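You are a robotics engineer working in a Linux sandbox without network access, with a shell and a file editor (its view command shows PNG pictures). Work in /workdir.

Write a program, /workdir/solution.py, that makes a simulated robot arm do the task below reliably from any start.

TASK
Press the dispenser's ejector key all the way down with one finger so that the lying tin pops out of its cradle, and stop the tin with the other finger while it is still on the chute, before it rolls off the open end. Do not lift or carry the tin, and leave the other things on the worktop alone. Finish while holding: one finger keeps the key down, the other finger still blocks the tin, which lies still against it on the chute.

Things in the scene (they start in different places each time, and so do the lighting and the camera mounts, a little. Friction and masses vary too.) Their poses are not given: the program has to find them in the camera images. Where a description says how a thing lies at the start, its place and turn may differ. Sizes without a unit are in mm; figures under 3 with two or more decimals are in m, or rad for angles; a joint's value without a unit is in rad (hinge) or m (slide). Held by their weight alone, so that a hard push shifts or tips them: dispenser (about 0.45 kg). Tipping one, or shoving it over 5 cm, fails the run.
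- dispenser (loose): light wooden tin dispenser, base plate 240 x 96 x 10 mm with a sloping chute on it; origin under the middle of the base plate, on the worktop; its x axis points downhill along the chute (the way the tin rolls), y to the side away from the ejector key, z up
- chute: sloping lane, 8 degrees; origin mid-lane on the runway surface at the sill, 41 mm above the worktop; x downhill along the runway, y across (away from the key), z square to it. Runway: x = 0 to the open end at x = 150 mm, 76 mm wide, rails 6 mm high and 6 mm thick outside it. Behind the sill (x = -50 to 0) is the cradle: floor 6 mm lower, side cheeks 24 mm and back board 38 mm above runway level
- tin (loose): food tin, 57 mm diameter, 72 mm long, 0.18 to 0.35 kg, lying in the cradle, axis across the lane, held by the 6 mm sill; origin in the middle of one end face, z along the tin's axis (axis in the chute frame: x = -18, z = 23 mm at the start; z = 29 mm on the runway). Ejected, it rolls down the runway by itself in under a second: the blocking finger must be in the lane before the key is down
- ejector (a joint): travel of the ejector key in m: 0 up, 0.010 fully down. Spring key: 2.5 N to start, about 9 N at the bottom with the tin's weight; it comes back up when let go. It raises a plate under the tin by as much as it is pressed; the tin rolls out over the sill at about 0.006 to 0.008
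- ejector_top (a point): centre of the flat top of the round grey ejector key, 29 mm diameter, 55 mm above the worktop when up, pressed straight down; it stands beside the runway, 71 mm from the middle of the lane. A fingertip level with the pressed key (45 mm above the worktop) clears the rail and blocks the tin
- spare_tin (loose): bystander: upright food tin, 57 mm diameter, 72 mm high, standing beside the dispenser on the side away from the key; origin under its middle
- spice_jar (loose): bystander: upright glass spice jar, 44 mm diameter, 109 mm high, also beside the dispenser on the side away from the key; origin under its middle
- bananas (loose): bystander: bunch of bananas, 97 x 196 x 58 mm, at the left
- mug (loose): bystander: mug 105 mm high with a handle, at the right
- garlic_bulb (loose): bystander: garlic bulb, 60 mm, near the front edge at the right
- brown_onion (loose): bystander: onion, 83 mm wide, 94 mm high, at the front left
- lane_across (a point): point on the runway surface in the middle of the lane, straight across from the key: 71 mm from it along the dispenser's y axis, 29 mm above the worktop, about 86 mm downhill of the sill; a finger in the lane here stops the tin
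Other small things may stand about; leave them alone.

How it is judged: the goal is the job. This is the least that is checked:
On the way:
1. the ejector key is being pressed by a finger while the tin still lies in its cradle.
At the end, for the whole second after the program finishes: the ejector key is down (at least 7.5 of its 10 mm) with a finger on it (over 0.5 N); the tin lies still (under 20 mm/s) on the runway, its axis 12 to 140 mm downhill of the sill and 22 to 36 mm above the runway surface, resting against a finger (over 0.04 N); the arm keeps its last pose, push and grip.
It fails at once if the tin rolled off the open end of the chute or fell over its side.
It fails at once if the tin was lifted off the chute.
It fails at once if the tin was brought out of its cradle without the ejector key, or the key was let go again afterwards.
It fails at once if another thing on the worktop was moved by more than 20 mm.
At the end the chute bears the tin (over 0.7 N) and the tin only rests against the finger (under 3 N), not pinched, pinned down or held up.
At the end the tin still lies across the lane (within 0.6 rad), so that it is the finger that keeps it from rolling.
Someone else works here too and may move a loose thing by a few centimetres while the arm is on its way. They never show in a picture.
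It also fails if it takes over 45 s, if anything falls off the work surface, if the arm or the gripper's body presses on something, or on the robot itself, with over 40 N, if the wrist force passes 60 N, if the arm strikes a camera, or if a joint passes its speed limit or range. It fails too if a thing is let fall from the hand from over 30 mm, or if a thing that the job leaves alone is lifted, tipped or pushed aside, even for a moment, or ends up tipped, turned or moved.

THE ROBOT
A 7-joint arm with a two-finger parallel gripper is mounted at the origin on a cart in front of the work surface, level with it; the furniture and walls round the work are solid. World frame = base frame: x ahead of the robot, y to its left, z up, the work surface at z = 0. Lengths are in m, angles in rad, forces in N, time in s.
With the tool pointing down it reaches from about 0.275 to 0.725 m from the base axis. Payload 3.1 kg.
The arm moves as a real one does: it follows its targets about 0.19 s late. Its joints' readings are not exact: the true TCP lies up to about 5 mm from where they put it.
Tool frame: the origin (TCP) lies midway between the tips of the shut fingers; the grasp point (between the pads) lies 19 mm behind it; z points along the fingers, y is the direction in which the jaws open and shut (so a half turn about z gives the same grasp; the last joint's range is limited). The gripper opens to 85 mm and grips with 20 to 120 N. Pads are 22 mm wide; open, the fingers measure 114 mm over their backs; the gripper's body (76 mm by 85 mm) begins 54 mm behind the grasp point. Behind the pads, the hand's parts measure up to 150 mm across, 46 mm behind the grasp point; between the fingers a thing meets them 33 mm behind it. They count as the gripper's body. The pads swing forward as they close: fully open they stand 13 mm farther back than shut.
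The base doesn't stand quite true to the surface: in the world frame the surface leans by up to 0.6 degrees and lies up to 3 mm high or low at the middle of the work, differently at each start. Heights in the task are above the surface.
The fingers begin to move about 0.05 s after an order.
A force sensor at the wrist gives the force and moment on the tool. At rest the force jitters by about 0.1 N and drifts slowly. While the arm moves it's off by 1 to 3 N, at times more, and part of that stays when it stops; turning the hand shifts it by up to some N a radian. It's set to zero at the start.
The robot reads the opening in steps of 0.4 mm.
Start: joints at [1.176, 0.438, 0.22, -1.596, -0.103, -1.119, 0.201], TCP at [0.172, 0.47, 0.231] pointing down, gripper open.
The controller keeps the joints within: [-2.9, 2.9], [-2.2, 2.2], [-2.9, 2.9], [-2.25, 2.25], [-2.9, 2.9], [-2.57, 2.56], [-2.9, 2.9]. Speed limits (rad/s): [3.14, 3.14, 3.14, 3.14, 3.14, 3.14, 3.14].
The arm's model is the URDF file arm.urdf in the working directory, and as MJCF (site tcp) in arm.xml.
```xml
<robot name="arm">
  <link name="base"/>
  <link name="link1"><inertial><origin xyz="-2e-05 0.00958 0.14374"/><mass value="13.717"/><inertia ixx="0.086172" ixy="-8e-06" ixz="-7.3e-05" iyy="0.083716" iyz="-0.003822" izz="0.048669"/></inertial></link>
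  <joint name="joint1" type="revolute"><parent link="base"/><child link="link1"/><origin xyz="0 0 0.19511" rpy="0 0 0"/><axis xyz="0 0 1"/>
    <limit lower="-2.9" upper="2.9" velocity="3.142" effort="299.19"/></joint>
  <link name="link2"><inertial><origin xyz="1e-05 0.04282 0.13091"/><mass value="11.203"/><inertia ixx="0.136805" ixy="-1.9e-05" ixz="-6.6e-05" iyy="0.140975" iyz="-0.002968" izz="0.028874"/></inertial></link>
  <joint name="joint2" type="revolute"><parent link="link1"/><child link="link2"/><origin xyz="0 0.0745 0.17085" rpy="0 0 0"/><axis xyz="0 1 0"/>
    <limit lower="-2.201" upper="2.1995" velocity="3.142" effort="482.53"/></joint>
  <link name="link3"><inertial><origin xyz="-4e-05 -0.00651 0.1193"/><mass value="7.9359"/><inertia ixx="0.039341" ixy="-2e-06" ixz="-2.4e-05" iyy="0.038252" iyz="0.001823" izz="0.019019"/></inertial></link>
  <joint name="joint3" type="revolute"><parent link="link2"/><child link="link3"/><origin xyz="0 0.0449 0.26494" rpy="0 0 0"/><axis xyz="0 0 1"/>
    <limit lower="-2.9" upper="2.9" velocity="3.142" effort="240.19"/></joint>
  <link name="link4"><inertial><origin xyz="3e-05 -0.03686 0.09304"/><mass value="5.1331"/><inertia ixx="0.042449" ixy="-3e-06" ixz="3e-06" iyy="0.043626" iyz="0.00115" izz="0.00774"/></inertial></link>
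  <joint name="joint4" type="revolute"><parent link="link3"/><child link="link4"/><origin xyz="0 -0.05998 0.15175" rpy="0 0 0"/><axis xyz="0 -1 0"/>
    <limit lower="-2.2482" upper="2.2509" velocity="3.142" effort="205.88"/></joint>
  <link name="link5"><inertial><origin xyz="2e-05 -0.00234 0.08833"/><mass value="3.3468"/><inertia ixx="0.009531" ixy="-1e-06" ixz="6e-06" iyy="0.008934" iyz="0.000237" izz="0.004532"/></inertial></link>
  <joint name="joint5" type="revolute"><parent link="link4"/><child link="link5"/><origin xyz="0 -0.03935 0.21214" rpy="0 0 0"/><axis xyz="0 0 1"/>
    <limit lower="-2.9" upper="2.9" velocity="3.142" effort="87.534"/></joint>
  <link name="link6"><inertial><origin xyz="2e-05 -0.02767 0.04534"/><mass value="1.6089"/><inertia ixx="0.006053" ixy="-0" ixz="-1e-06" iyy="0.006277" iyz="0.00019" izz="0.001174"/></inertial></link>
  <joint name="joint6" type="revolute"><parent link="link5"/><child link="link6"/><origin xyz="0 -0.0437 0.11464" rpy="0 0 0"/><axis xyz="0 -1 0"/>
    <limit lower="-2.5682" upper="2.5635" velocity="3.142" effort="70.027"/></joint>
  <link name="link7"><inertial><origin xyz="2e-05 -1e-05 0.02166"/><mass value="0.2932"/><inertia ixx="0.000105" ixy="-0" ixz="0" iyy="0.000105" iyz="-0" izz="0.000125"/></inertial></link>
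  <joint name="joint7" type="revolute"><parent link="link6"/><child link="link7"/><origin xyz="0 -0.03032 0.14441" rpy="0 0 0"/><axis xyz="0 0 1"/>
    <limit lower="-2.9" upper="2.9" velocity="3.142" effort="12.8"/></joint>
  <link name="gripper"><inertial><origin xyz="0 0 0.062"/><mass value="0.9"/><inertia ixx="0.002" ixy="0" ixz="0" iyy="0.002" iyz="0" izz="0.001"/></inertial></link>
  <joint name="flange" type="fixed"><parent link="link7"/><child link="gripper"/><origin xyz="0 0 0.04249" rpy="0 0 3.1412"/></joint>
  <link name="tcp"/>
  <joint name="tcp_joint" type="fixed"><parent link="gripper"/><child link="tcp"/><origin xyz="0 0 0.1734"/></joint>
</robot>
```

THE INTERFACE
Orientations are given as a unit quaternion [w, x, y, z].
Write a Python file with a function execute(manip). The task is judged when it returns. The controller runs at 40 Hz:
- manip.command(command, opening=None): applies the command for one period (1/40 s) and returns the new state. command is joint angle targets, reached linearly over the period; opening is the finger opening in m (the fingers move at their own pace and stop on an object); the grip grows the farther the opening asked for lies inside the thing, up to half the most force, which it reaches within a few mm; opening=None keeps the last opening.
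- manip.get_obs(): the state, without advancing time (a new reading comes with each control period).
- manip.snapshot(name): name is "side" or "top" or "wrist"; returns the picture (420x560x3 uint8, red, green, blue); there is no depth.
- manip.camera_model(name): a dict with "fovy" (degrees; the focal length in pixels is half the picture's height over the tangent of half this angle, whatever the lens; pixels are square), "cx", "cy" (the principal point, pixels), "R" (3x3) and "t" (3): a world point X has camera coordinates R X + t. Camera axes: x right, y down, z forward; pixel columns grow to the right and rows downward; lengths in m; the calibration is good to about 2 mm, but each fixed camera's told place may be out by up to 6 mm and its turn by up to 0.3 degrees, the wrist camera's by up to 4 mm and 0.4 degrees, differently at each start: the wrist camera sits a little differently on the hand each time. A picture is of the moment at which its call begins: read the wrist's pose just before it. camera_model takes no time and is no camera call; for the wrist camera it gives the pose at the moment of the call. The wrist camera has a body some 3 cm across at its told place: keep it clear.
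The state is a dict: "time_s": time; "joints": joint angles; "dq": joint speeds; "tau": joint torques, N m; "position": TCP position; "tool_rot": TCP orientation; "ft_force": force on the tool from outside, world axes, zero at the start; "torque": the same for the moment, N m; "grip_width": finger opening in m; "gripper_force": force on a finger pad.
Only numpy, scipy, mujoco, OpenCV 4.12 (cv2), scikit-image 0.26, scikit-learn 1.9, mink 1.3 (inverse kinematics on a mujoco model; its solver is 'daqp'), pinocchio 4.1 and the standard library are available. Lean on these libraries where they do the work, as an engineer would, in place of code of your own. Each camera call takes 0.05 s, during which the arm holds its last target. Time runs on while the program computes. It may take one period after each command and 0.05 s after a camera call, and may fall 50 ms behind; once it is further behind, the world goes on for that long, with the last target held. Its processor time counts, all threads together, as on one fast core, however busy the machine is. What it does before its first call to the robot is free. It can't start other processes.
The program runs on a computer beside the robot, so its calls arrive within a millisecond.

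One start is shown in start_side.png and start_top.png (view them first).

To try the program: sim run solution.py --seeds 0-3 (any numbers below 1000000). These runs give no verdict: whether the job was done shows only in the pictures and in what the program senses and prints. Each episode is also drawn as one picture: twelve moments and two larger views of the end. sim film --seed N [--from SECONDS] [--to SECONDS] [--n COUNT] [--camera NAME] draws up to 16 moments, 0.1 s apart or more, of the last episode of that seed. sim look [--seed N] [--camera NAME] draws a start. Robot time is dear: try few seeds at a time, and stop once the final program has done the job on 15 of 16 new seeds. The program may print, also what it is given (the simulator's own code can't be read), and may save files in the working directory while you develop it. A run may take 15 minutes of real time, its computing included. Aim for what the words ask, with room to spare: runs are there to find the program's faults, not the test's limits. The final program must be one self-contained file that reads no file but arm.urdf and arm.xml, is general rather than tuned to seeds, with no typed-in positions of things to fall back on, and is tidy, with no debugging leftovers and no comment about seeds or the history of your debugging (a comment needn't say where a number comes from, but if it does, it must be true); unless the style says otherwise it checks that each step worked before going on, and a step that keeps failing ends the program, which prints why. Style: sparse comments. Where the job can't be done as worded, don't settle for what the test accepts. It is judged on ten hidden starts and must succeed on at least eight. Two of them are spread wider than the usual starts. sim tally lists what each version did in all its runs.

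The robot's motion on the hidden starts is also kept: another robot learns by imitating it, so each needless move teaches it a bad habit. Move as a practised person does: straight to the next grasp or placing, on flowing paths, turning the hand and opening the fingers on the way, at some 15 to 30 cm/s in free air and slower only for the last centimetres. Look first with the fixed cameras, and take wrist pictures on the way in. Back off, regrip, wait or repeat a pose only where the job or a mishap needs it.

View /workdir/start_side.png

View /workdir/start_top.png

```bash
cd /workdir; ls -la; cat arm.xml; sim --help; nproc
```

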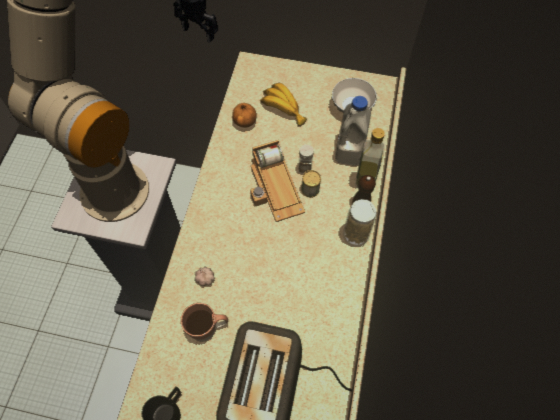

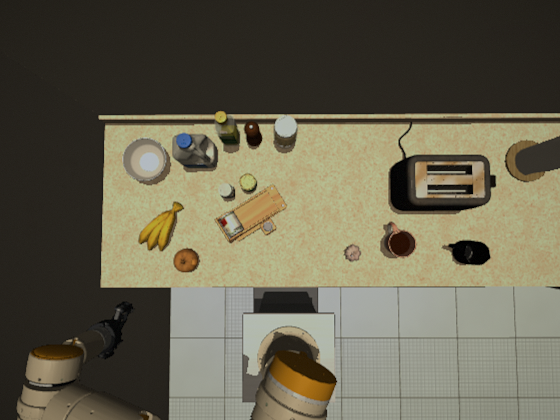

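```text
total 648
drwxr-xr-x  3 agent agent   4096 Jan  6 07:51 .
drwxr-xr-x 23 root  root    4096 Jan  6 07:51 ..
-rw-r--r--  1 agent agent   3505 Jan  1  1970 arm.urdf
-rw-r--r--  1 agent agent   2438 Jan  1  1970 arm.xml
drwxr-xr-x  2 agent agent   4096 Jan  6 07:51 pics
-rw-r--r--  1 agent agent 338868 Jan  1  1970 start_side.png
-rw-r--r--  1 agent agent 300852 Jan  1  1970 start_top.png
<mujoco model="arm">
  <compiler angle="radian" eulerseq="XYZ"/>
  <worldbody>
    <body name="link1" pos="0 0 0.19511" euler="0 0 0">
      <joint name="joint1" axis="0 0 1" range="-2.9 2.9" armature="8.4"/>
      <inertial pos="-2e-05 0.00958 0.14374" mass="13.717" fullinertia="0.086172 0.083716 0.048669 -8e-06 -7.3e-05 -0.003822"/>
      <body name="link2" pos="0 0.0745 0.17085" euler="0 0 0">
        <joint name="joint2" axis="0 1 0" range="-2.201 2.1995" armature="14.5"/>
        <inertial pos="1e-05 0.04282 0.13091" mass="11.203" fullinertia="0.136805 0.140975 0.028874 -1.9e-05 -6.6e-05 -0.002968"/>
        <body name="link3" pos="0 0.0449 0.26494" euler="0 0 0">
          <joint name="joint3" axis="0 0 1" range="-2.9 2.9" armature="4.78"/>
          <inertial pos="-4e-05 -0.00651 0.1193" mass="7.9359" fullinertia="0.039341 0.038252 0.019019 -2e-06 -2.4e-05 0.001823"/>
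          <body name="link4" pos="0 -0.05998 0.15175" euler="0 0 0">
            <joint name="joint4" axis="0 -1 0" range="-2.2482 2.2509" armature="4.61"/>
            <inertial pos="3e-05 -0.03686 0.09304" mass="5.1331" fullinertia="0.042449 0.043626 0.00774 -3e-06 3e-06 0.00115"/>
            <body name="link5" pos="0 -0.03935 0.21214" euler="0 0 0">
              <joint name="joint5" axis="0 0 1" range="-2.9 2.9" armature="0.95"/>
              <inertial pos="2e-05 -0.00234 0.08833" mass="3.3468" fullinertia="0.009531 0.008934 0.004532 -1e-06 6e-06 0.000237"/>
              <body name="link6" pos="0 -0.0437 0.11464" euler="0 0 0">
                <joint name="joint6" axis="0 -1 0" range="-2.5682 2.5635" armature="0.617"/>
                <inertial pos="2e-05 -0.02767 0.04534" mass="1.6089" fullinertia="0.006053 0.006277 0.001174 -0 -1e-06 0.00019"/>
                <body name="link7" pos="0 -0.03032 0.14441" euler="0 0 0">
                  <joint name="joint7" axis="0 0 1" range="-2.9 2.9" armature="0.0614"/>
                  <inertial pos="2e-05 -1e-05 0.02166" mass="0.2932" fullinertia="0.000105 0.000105 0.000125 -0 0 -0"/>
                  <body name="gripper" pos="0 0 0.04249" euler="0 0 3.1412">
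                    <inertial pos="0 0 0.062" mass="0.9" diaginertia="0.002 0.002 0.001"/>
                    <site name="tcp" pos="0 0 0.1734"/>
                  </body>
                </body>
              </body>
            </body>
          </body>
        </body>
      </body>
    </body>
  </worldbody>
</mujoco>usage: sim [-h] {run,look,film,tally} ...

positional arguments:
  {run,look,film,tally}

options:
  -h, --help            show this help message and exit
4
```

```bash
cd /workdir; sim run --help; sim look --help; sim film --help; sim tally; for s in 0 1 2 3 4 5; do sim look --seed $s; done; ls pics
```

```text
usage: sim run [-h] [--seeds SEEDS] [--film] program

positional arguments:
  program

options:
  -h, --help     show this help message and exit
  --seeds SEEDS
  --film
usage: sim look [-h] [--seed SEED] [--camera CAMERA]

options:
  -h, --help       show this help message and exit
  --seed SEED
  --camera CAMERA
usage: sim film [-h] [--seed SEED] [--from START] [--to STOP] [--n N]
                [--camera CAMERA]

options:
  -h, --help       show this help message and exit
  --seed SEED
  --from START
  --to STOP
  --n N
  --camera CAMERA
no runs yet
picture: /workdir/pics/look_1.png
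picture: /workdir/pics/look_2.png
picture: /workdir/pics/look_3.png
picture: /workdir/pics/look_4.png
picture: /workdir/pics/look_5.png
picture: /workdir/pics/look_6.png
look_1.png
look_2.png
look_3.png
look_4.png
look_5.png
look_6.png
```

```bash
cd /workdir; python -c "
import cv2,numpy as np
ims=[cv2.imread(f'pics/look_{i}.png') for i in range(1,7)]
print([i.shape for i in ims])
cv2.imwrite('m.png',np.vstack([np.hstack(ims[i:i+2]) for i in (0,2,4)]))"
```

View /workdir/m.png

```text
[(420, 560, 3), (420, 560, 3), (420, 560, 3), (420, 560, 3), (420, 560, 3), (420, 560, 3)]
```

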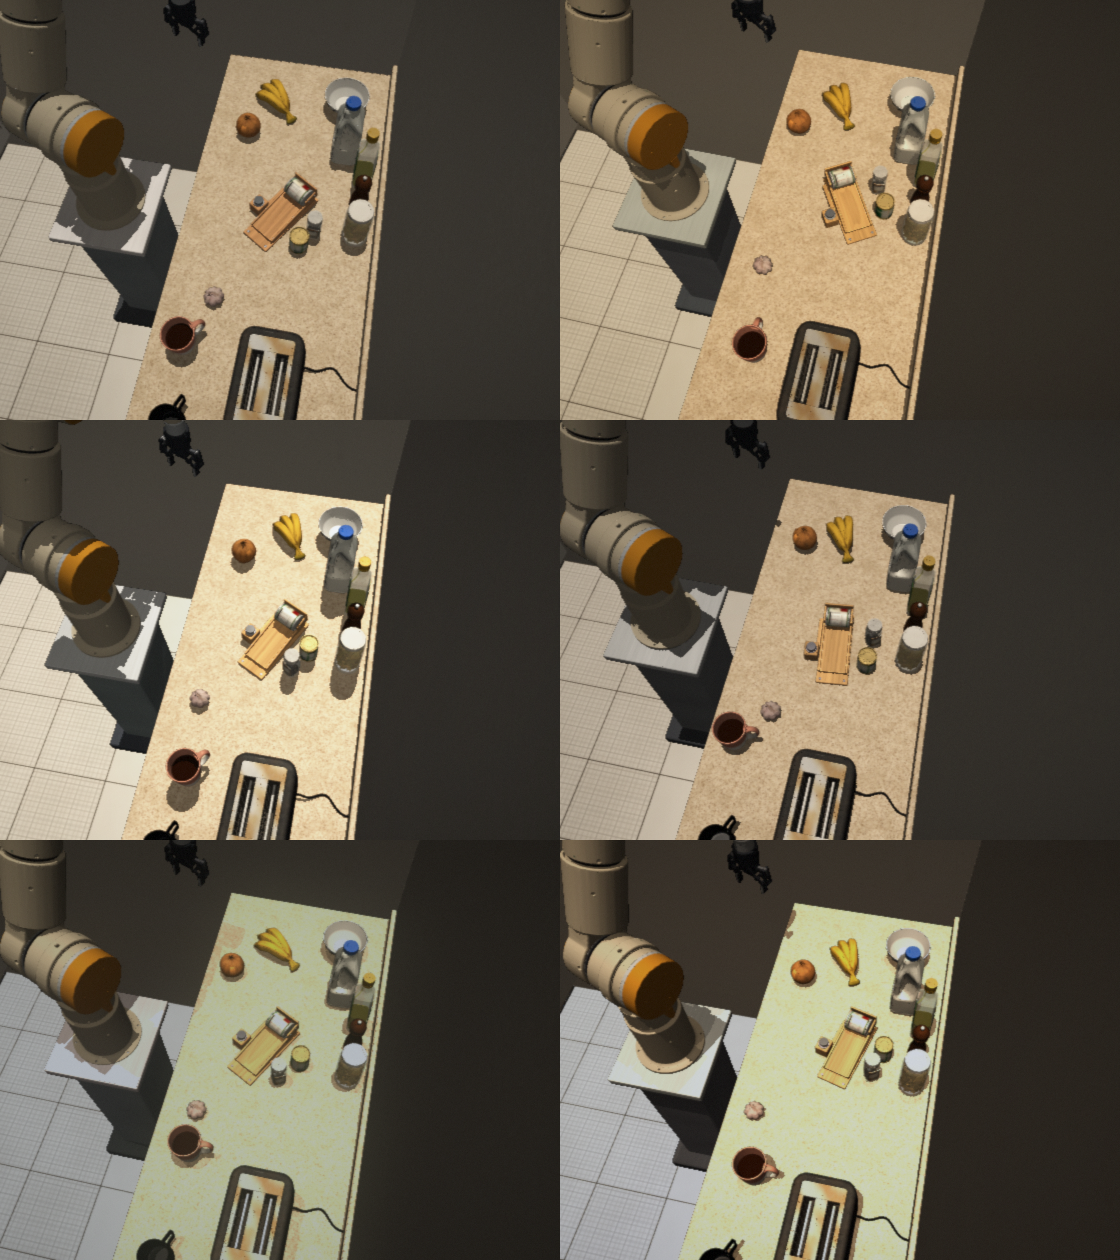

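```bash
cd /workdir; mkdir -p data; cat > probe.py <<'E'
import numpy as np, mujoco, pickle, time
from scipy.spatial.transform import Rotation as Rot
def execute(manip):
    o=manip.get_obs(); print(o)
    D=[]
    def snap(n):
        o=manip.get_obs(); c=manip.camera_model(n); D.append((n,o,c,manip.snapshot(n)))
        return c
    for n in ('top','side','wrist'): print(n,snap(n))
    pickle.dump(D,open('data/probe0.pkl','wb'))
E
sim run probe.py --seeds 0; python -c "
import pickle,cv2,numpy as np
from scipy.spatial.transform import Rotation as Rot
D=pickle.load(open('data/probe0.pkl','rb'))
cv2.imwrite('m.png',np.hstack([d[3][...,::-1] for d in D]))
n,o,c,im=D[2]
R=Rot.from_quat(o['tool_rot'],scalar_first=True).as_matrix()
print(R); Rc=np.array(c['R']); print(R.T@Rc.T, R.T@(-Rc.T@c['t']-o['position']))
for d in D: print(-np.array(d[2]['R']).T@d[2]['t'])
"
```

View /workdir/m.png

```text
seed 0: ran (1.45 s)
  peaks (forces smoothed over 0.04 s; joint_speed as a share of its limit): {'wrist_N': 0.23, 'joint_speed': 0.0}
  printed:
    {'time_s': 0.0, 'joints': array([ 1.17638006,  0.43797004,  0.22061911, -1.59583424, -0.10169041,
           -1.11940013,  0.20131265]), 'dq': array([-3.95843290e-03, -1.06866538e-03, -3.12259915e-03,  9.20548017e-04,
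           -3.81622505e-04,  5.08513706e-04,  8.29246871e-05]), 'tau': array([-3.00127175e-02, -8.81962925e+01, -3.44255323e+00,  3.03525287e+01,
           -1.86334102e+00, -9.61848090e-02,  2.21551361e-02]), 'position': array([0.17097583, 0.46973363, 0.23109763]), 'tool_rot': array([-4.50214334e-04,  8.19550481e-01,  5.73006508e-01, -5.89705496e-04]), 'ft_force': array([0., 0., 0.]), 'torque': array([-0.00405327, -0.00262181, -0.00609676]), 'gripper_force': 0.0, 'grip_width': 0.08554}
    top {'fovy': 56.14706925936723, 'cx': 277.80730978773744, 'cy': 206.96522048303245, 'R': array([[ 0.00268368, -0.99998848, -0.00397918],
           [-0.9976849 , -0.00240705, -0.06796355],
           [ 0.06795319,  0.00415236, -0.99767987]]), 't': array([0.04608526, 0.54344846, 1.35023354])}
    side {'fovy': 42.21377618917288, 'cx': 274.7699448562269, 'cy': 209.5726187313251, 'R': array([[ 0.98388576,  0.17842764, -0.01150593],
           [ 0.15229288, -0.87001183, -0.46892035],
           [-0.09367865,  0.45961179, -0.88316551]]), 't': array([-0.51128064, -0.02628522,  1.70989681])}
    wrist {'fovy': 59.45804933547063, 'cx': 281.81576862184085, 'cy': 207.29196636502448, 'R': array([[ 0.93903501, -0.34381991, -0.0010558 ],
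           [-0.33074037, -0.90414286,  0.27043761],
           [-0.09393643, -0.25360119, -0.96273692]]), 't': array([-0.0061279 ,  0.44653884,  0.51401796])}
1 run
[[ 3.43474161e-01  9.39161067e-01 -1.41069975e-03]
 [ 9.39162049e-01 -3.43474358e-01  1.07422710e-04]
 [-3.83651963e-04 -1.36177259e-03 -9.99998999e-01]]
[[-3.67941278e-04 -9.62841182e-01 -2.70067995e-01]
 [ 9.99999886e-01 -4.36863414e-04  1.95094756e-04]
 [-3.05828091e-04 -2.70067893e-01  9.62841233e-01]] [ 0.06895248  0.00721394 -0.14300883]
[0.45031397 0.04178618 1.38421889]
[ 0.66722562 -0.71753058  1.49191345]
[0.20172775 0.53198357 0.3740967 ]
```

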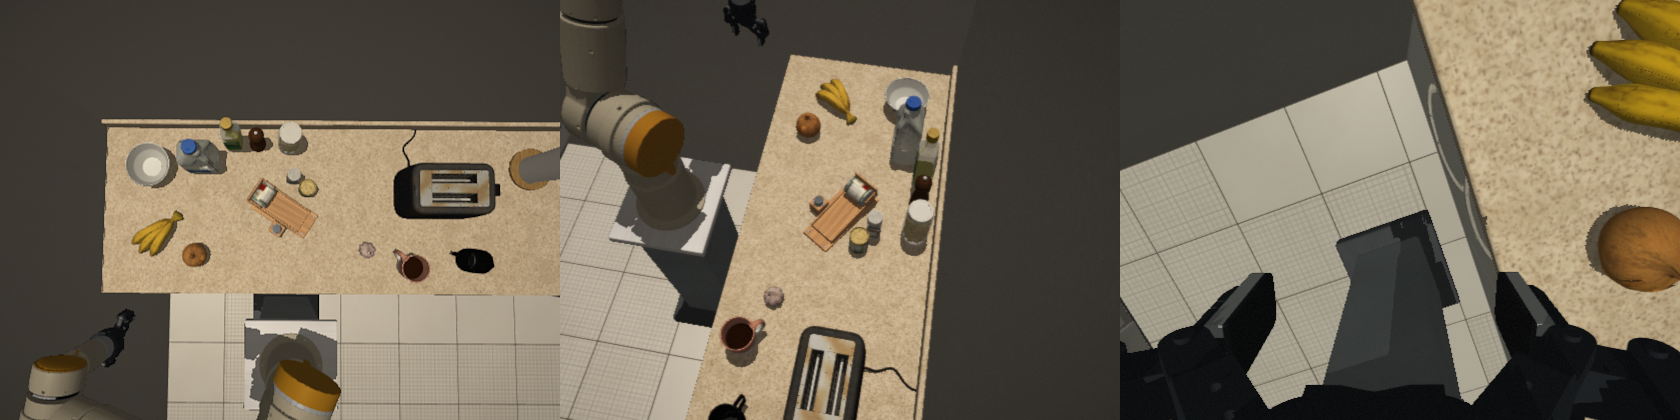

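```bash
cd /workdir; cat > tools.py <<'E'
import numpy as np, cv2, pickle
def K(c):
    f=210/np.tan(np.radians(c['fovy'])/2); return np.array([[f,0,c['cx']],[0,f,c['cy']],[0,0,1]])
def proj(c,X):
    p=(np.asarray(X)@c['R'].T+c['t'])@K(c).T; return p[...,:2]/p[...,2:]
def back(c,uv,z):
    d=c['R'].T@np.linalg.inv(K(c))@[uv[0],uv[1],1]; o=-c['R'].T@c['t']; return o+d*(z-o[2])/d[2]
def rect(c,im,ctr,yaw,z,half=(.17,.14),res=.0005):
    u,v=np.meshgrid(np.arange(-half[0],half[0],res),np.arange(half[1],-half[1],-res))
    X=np.stack([ctr[0]+u*np.cos(yaw)-v*np.sin(yaw),ctr[1]+u*np.sin(yaw)+v*np.cos(yaw),u*0+z],-1)
    p=proj(c,X).astype(np.float32); return cv2.remap(im,p[...,0],p[...,1],cv2.INTER_CUBIC)
E
python -c "
from tools import *
D=pickle.load(open('data/probe0.pkl','rb'))
c=D[0][2]
print(back(c,(278,229),.055),back(c,(264,194),.065),back(c,(310,227),.02))
print(back(D[1][2],(259,201),.055))
cv2.imwrite('m.png',np.hstack([rect(d[2],d[3],(.48,.05),np.radians(-124),.035) for d in D[:2]])[...,::-1])
"
```

View /workdir/m.png

```text
[0.46640055 0.04646906 0.055     ] [0.58380201 0.09387478 0.065     ] [ 0.47402513 -0.06410231  0.02      ]
[0.46271527 0.05086841 0.055     ]
```

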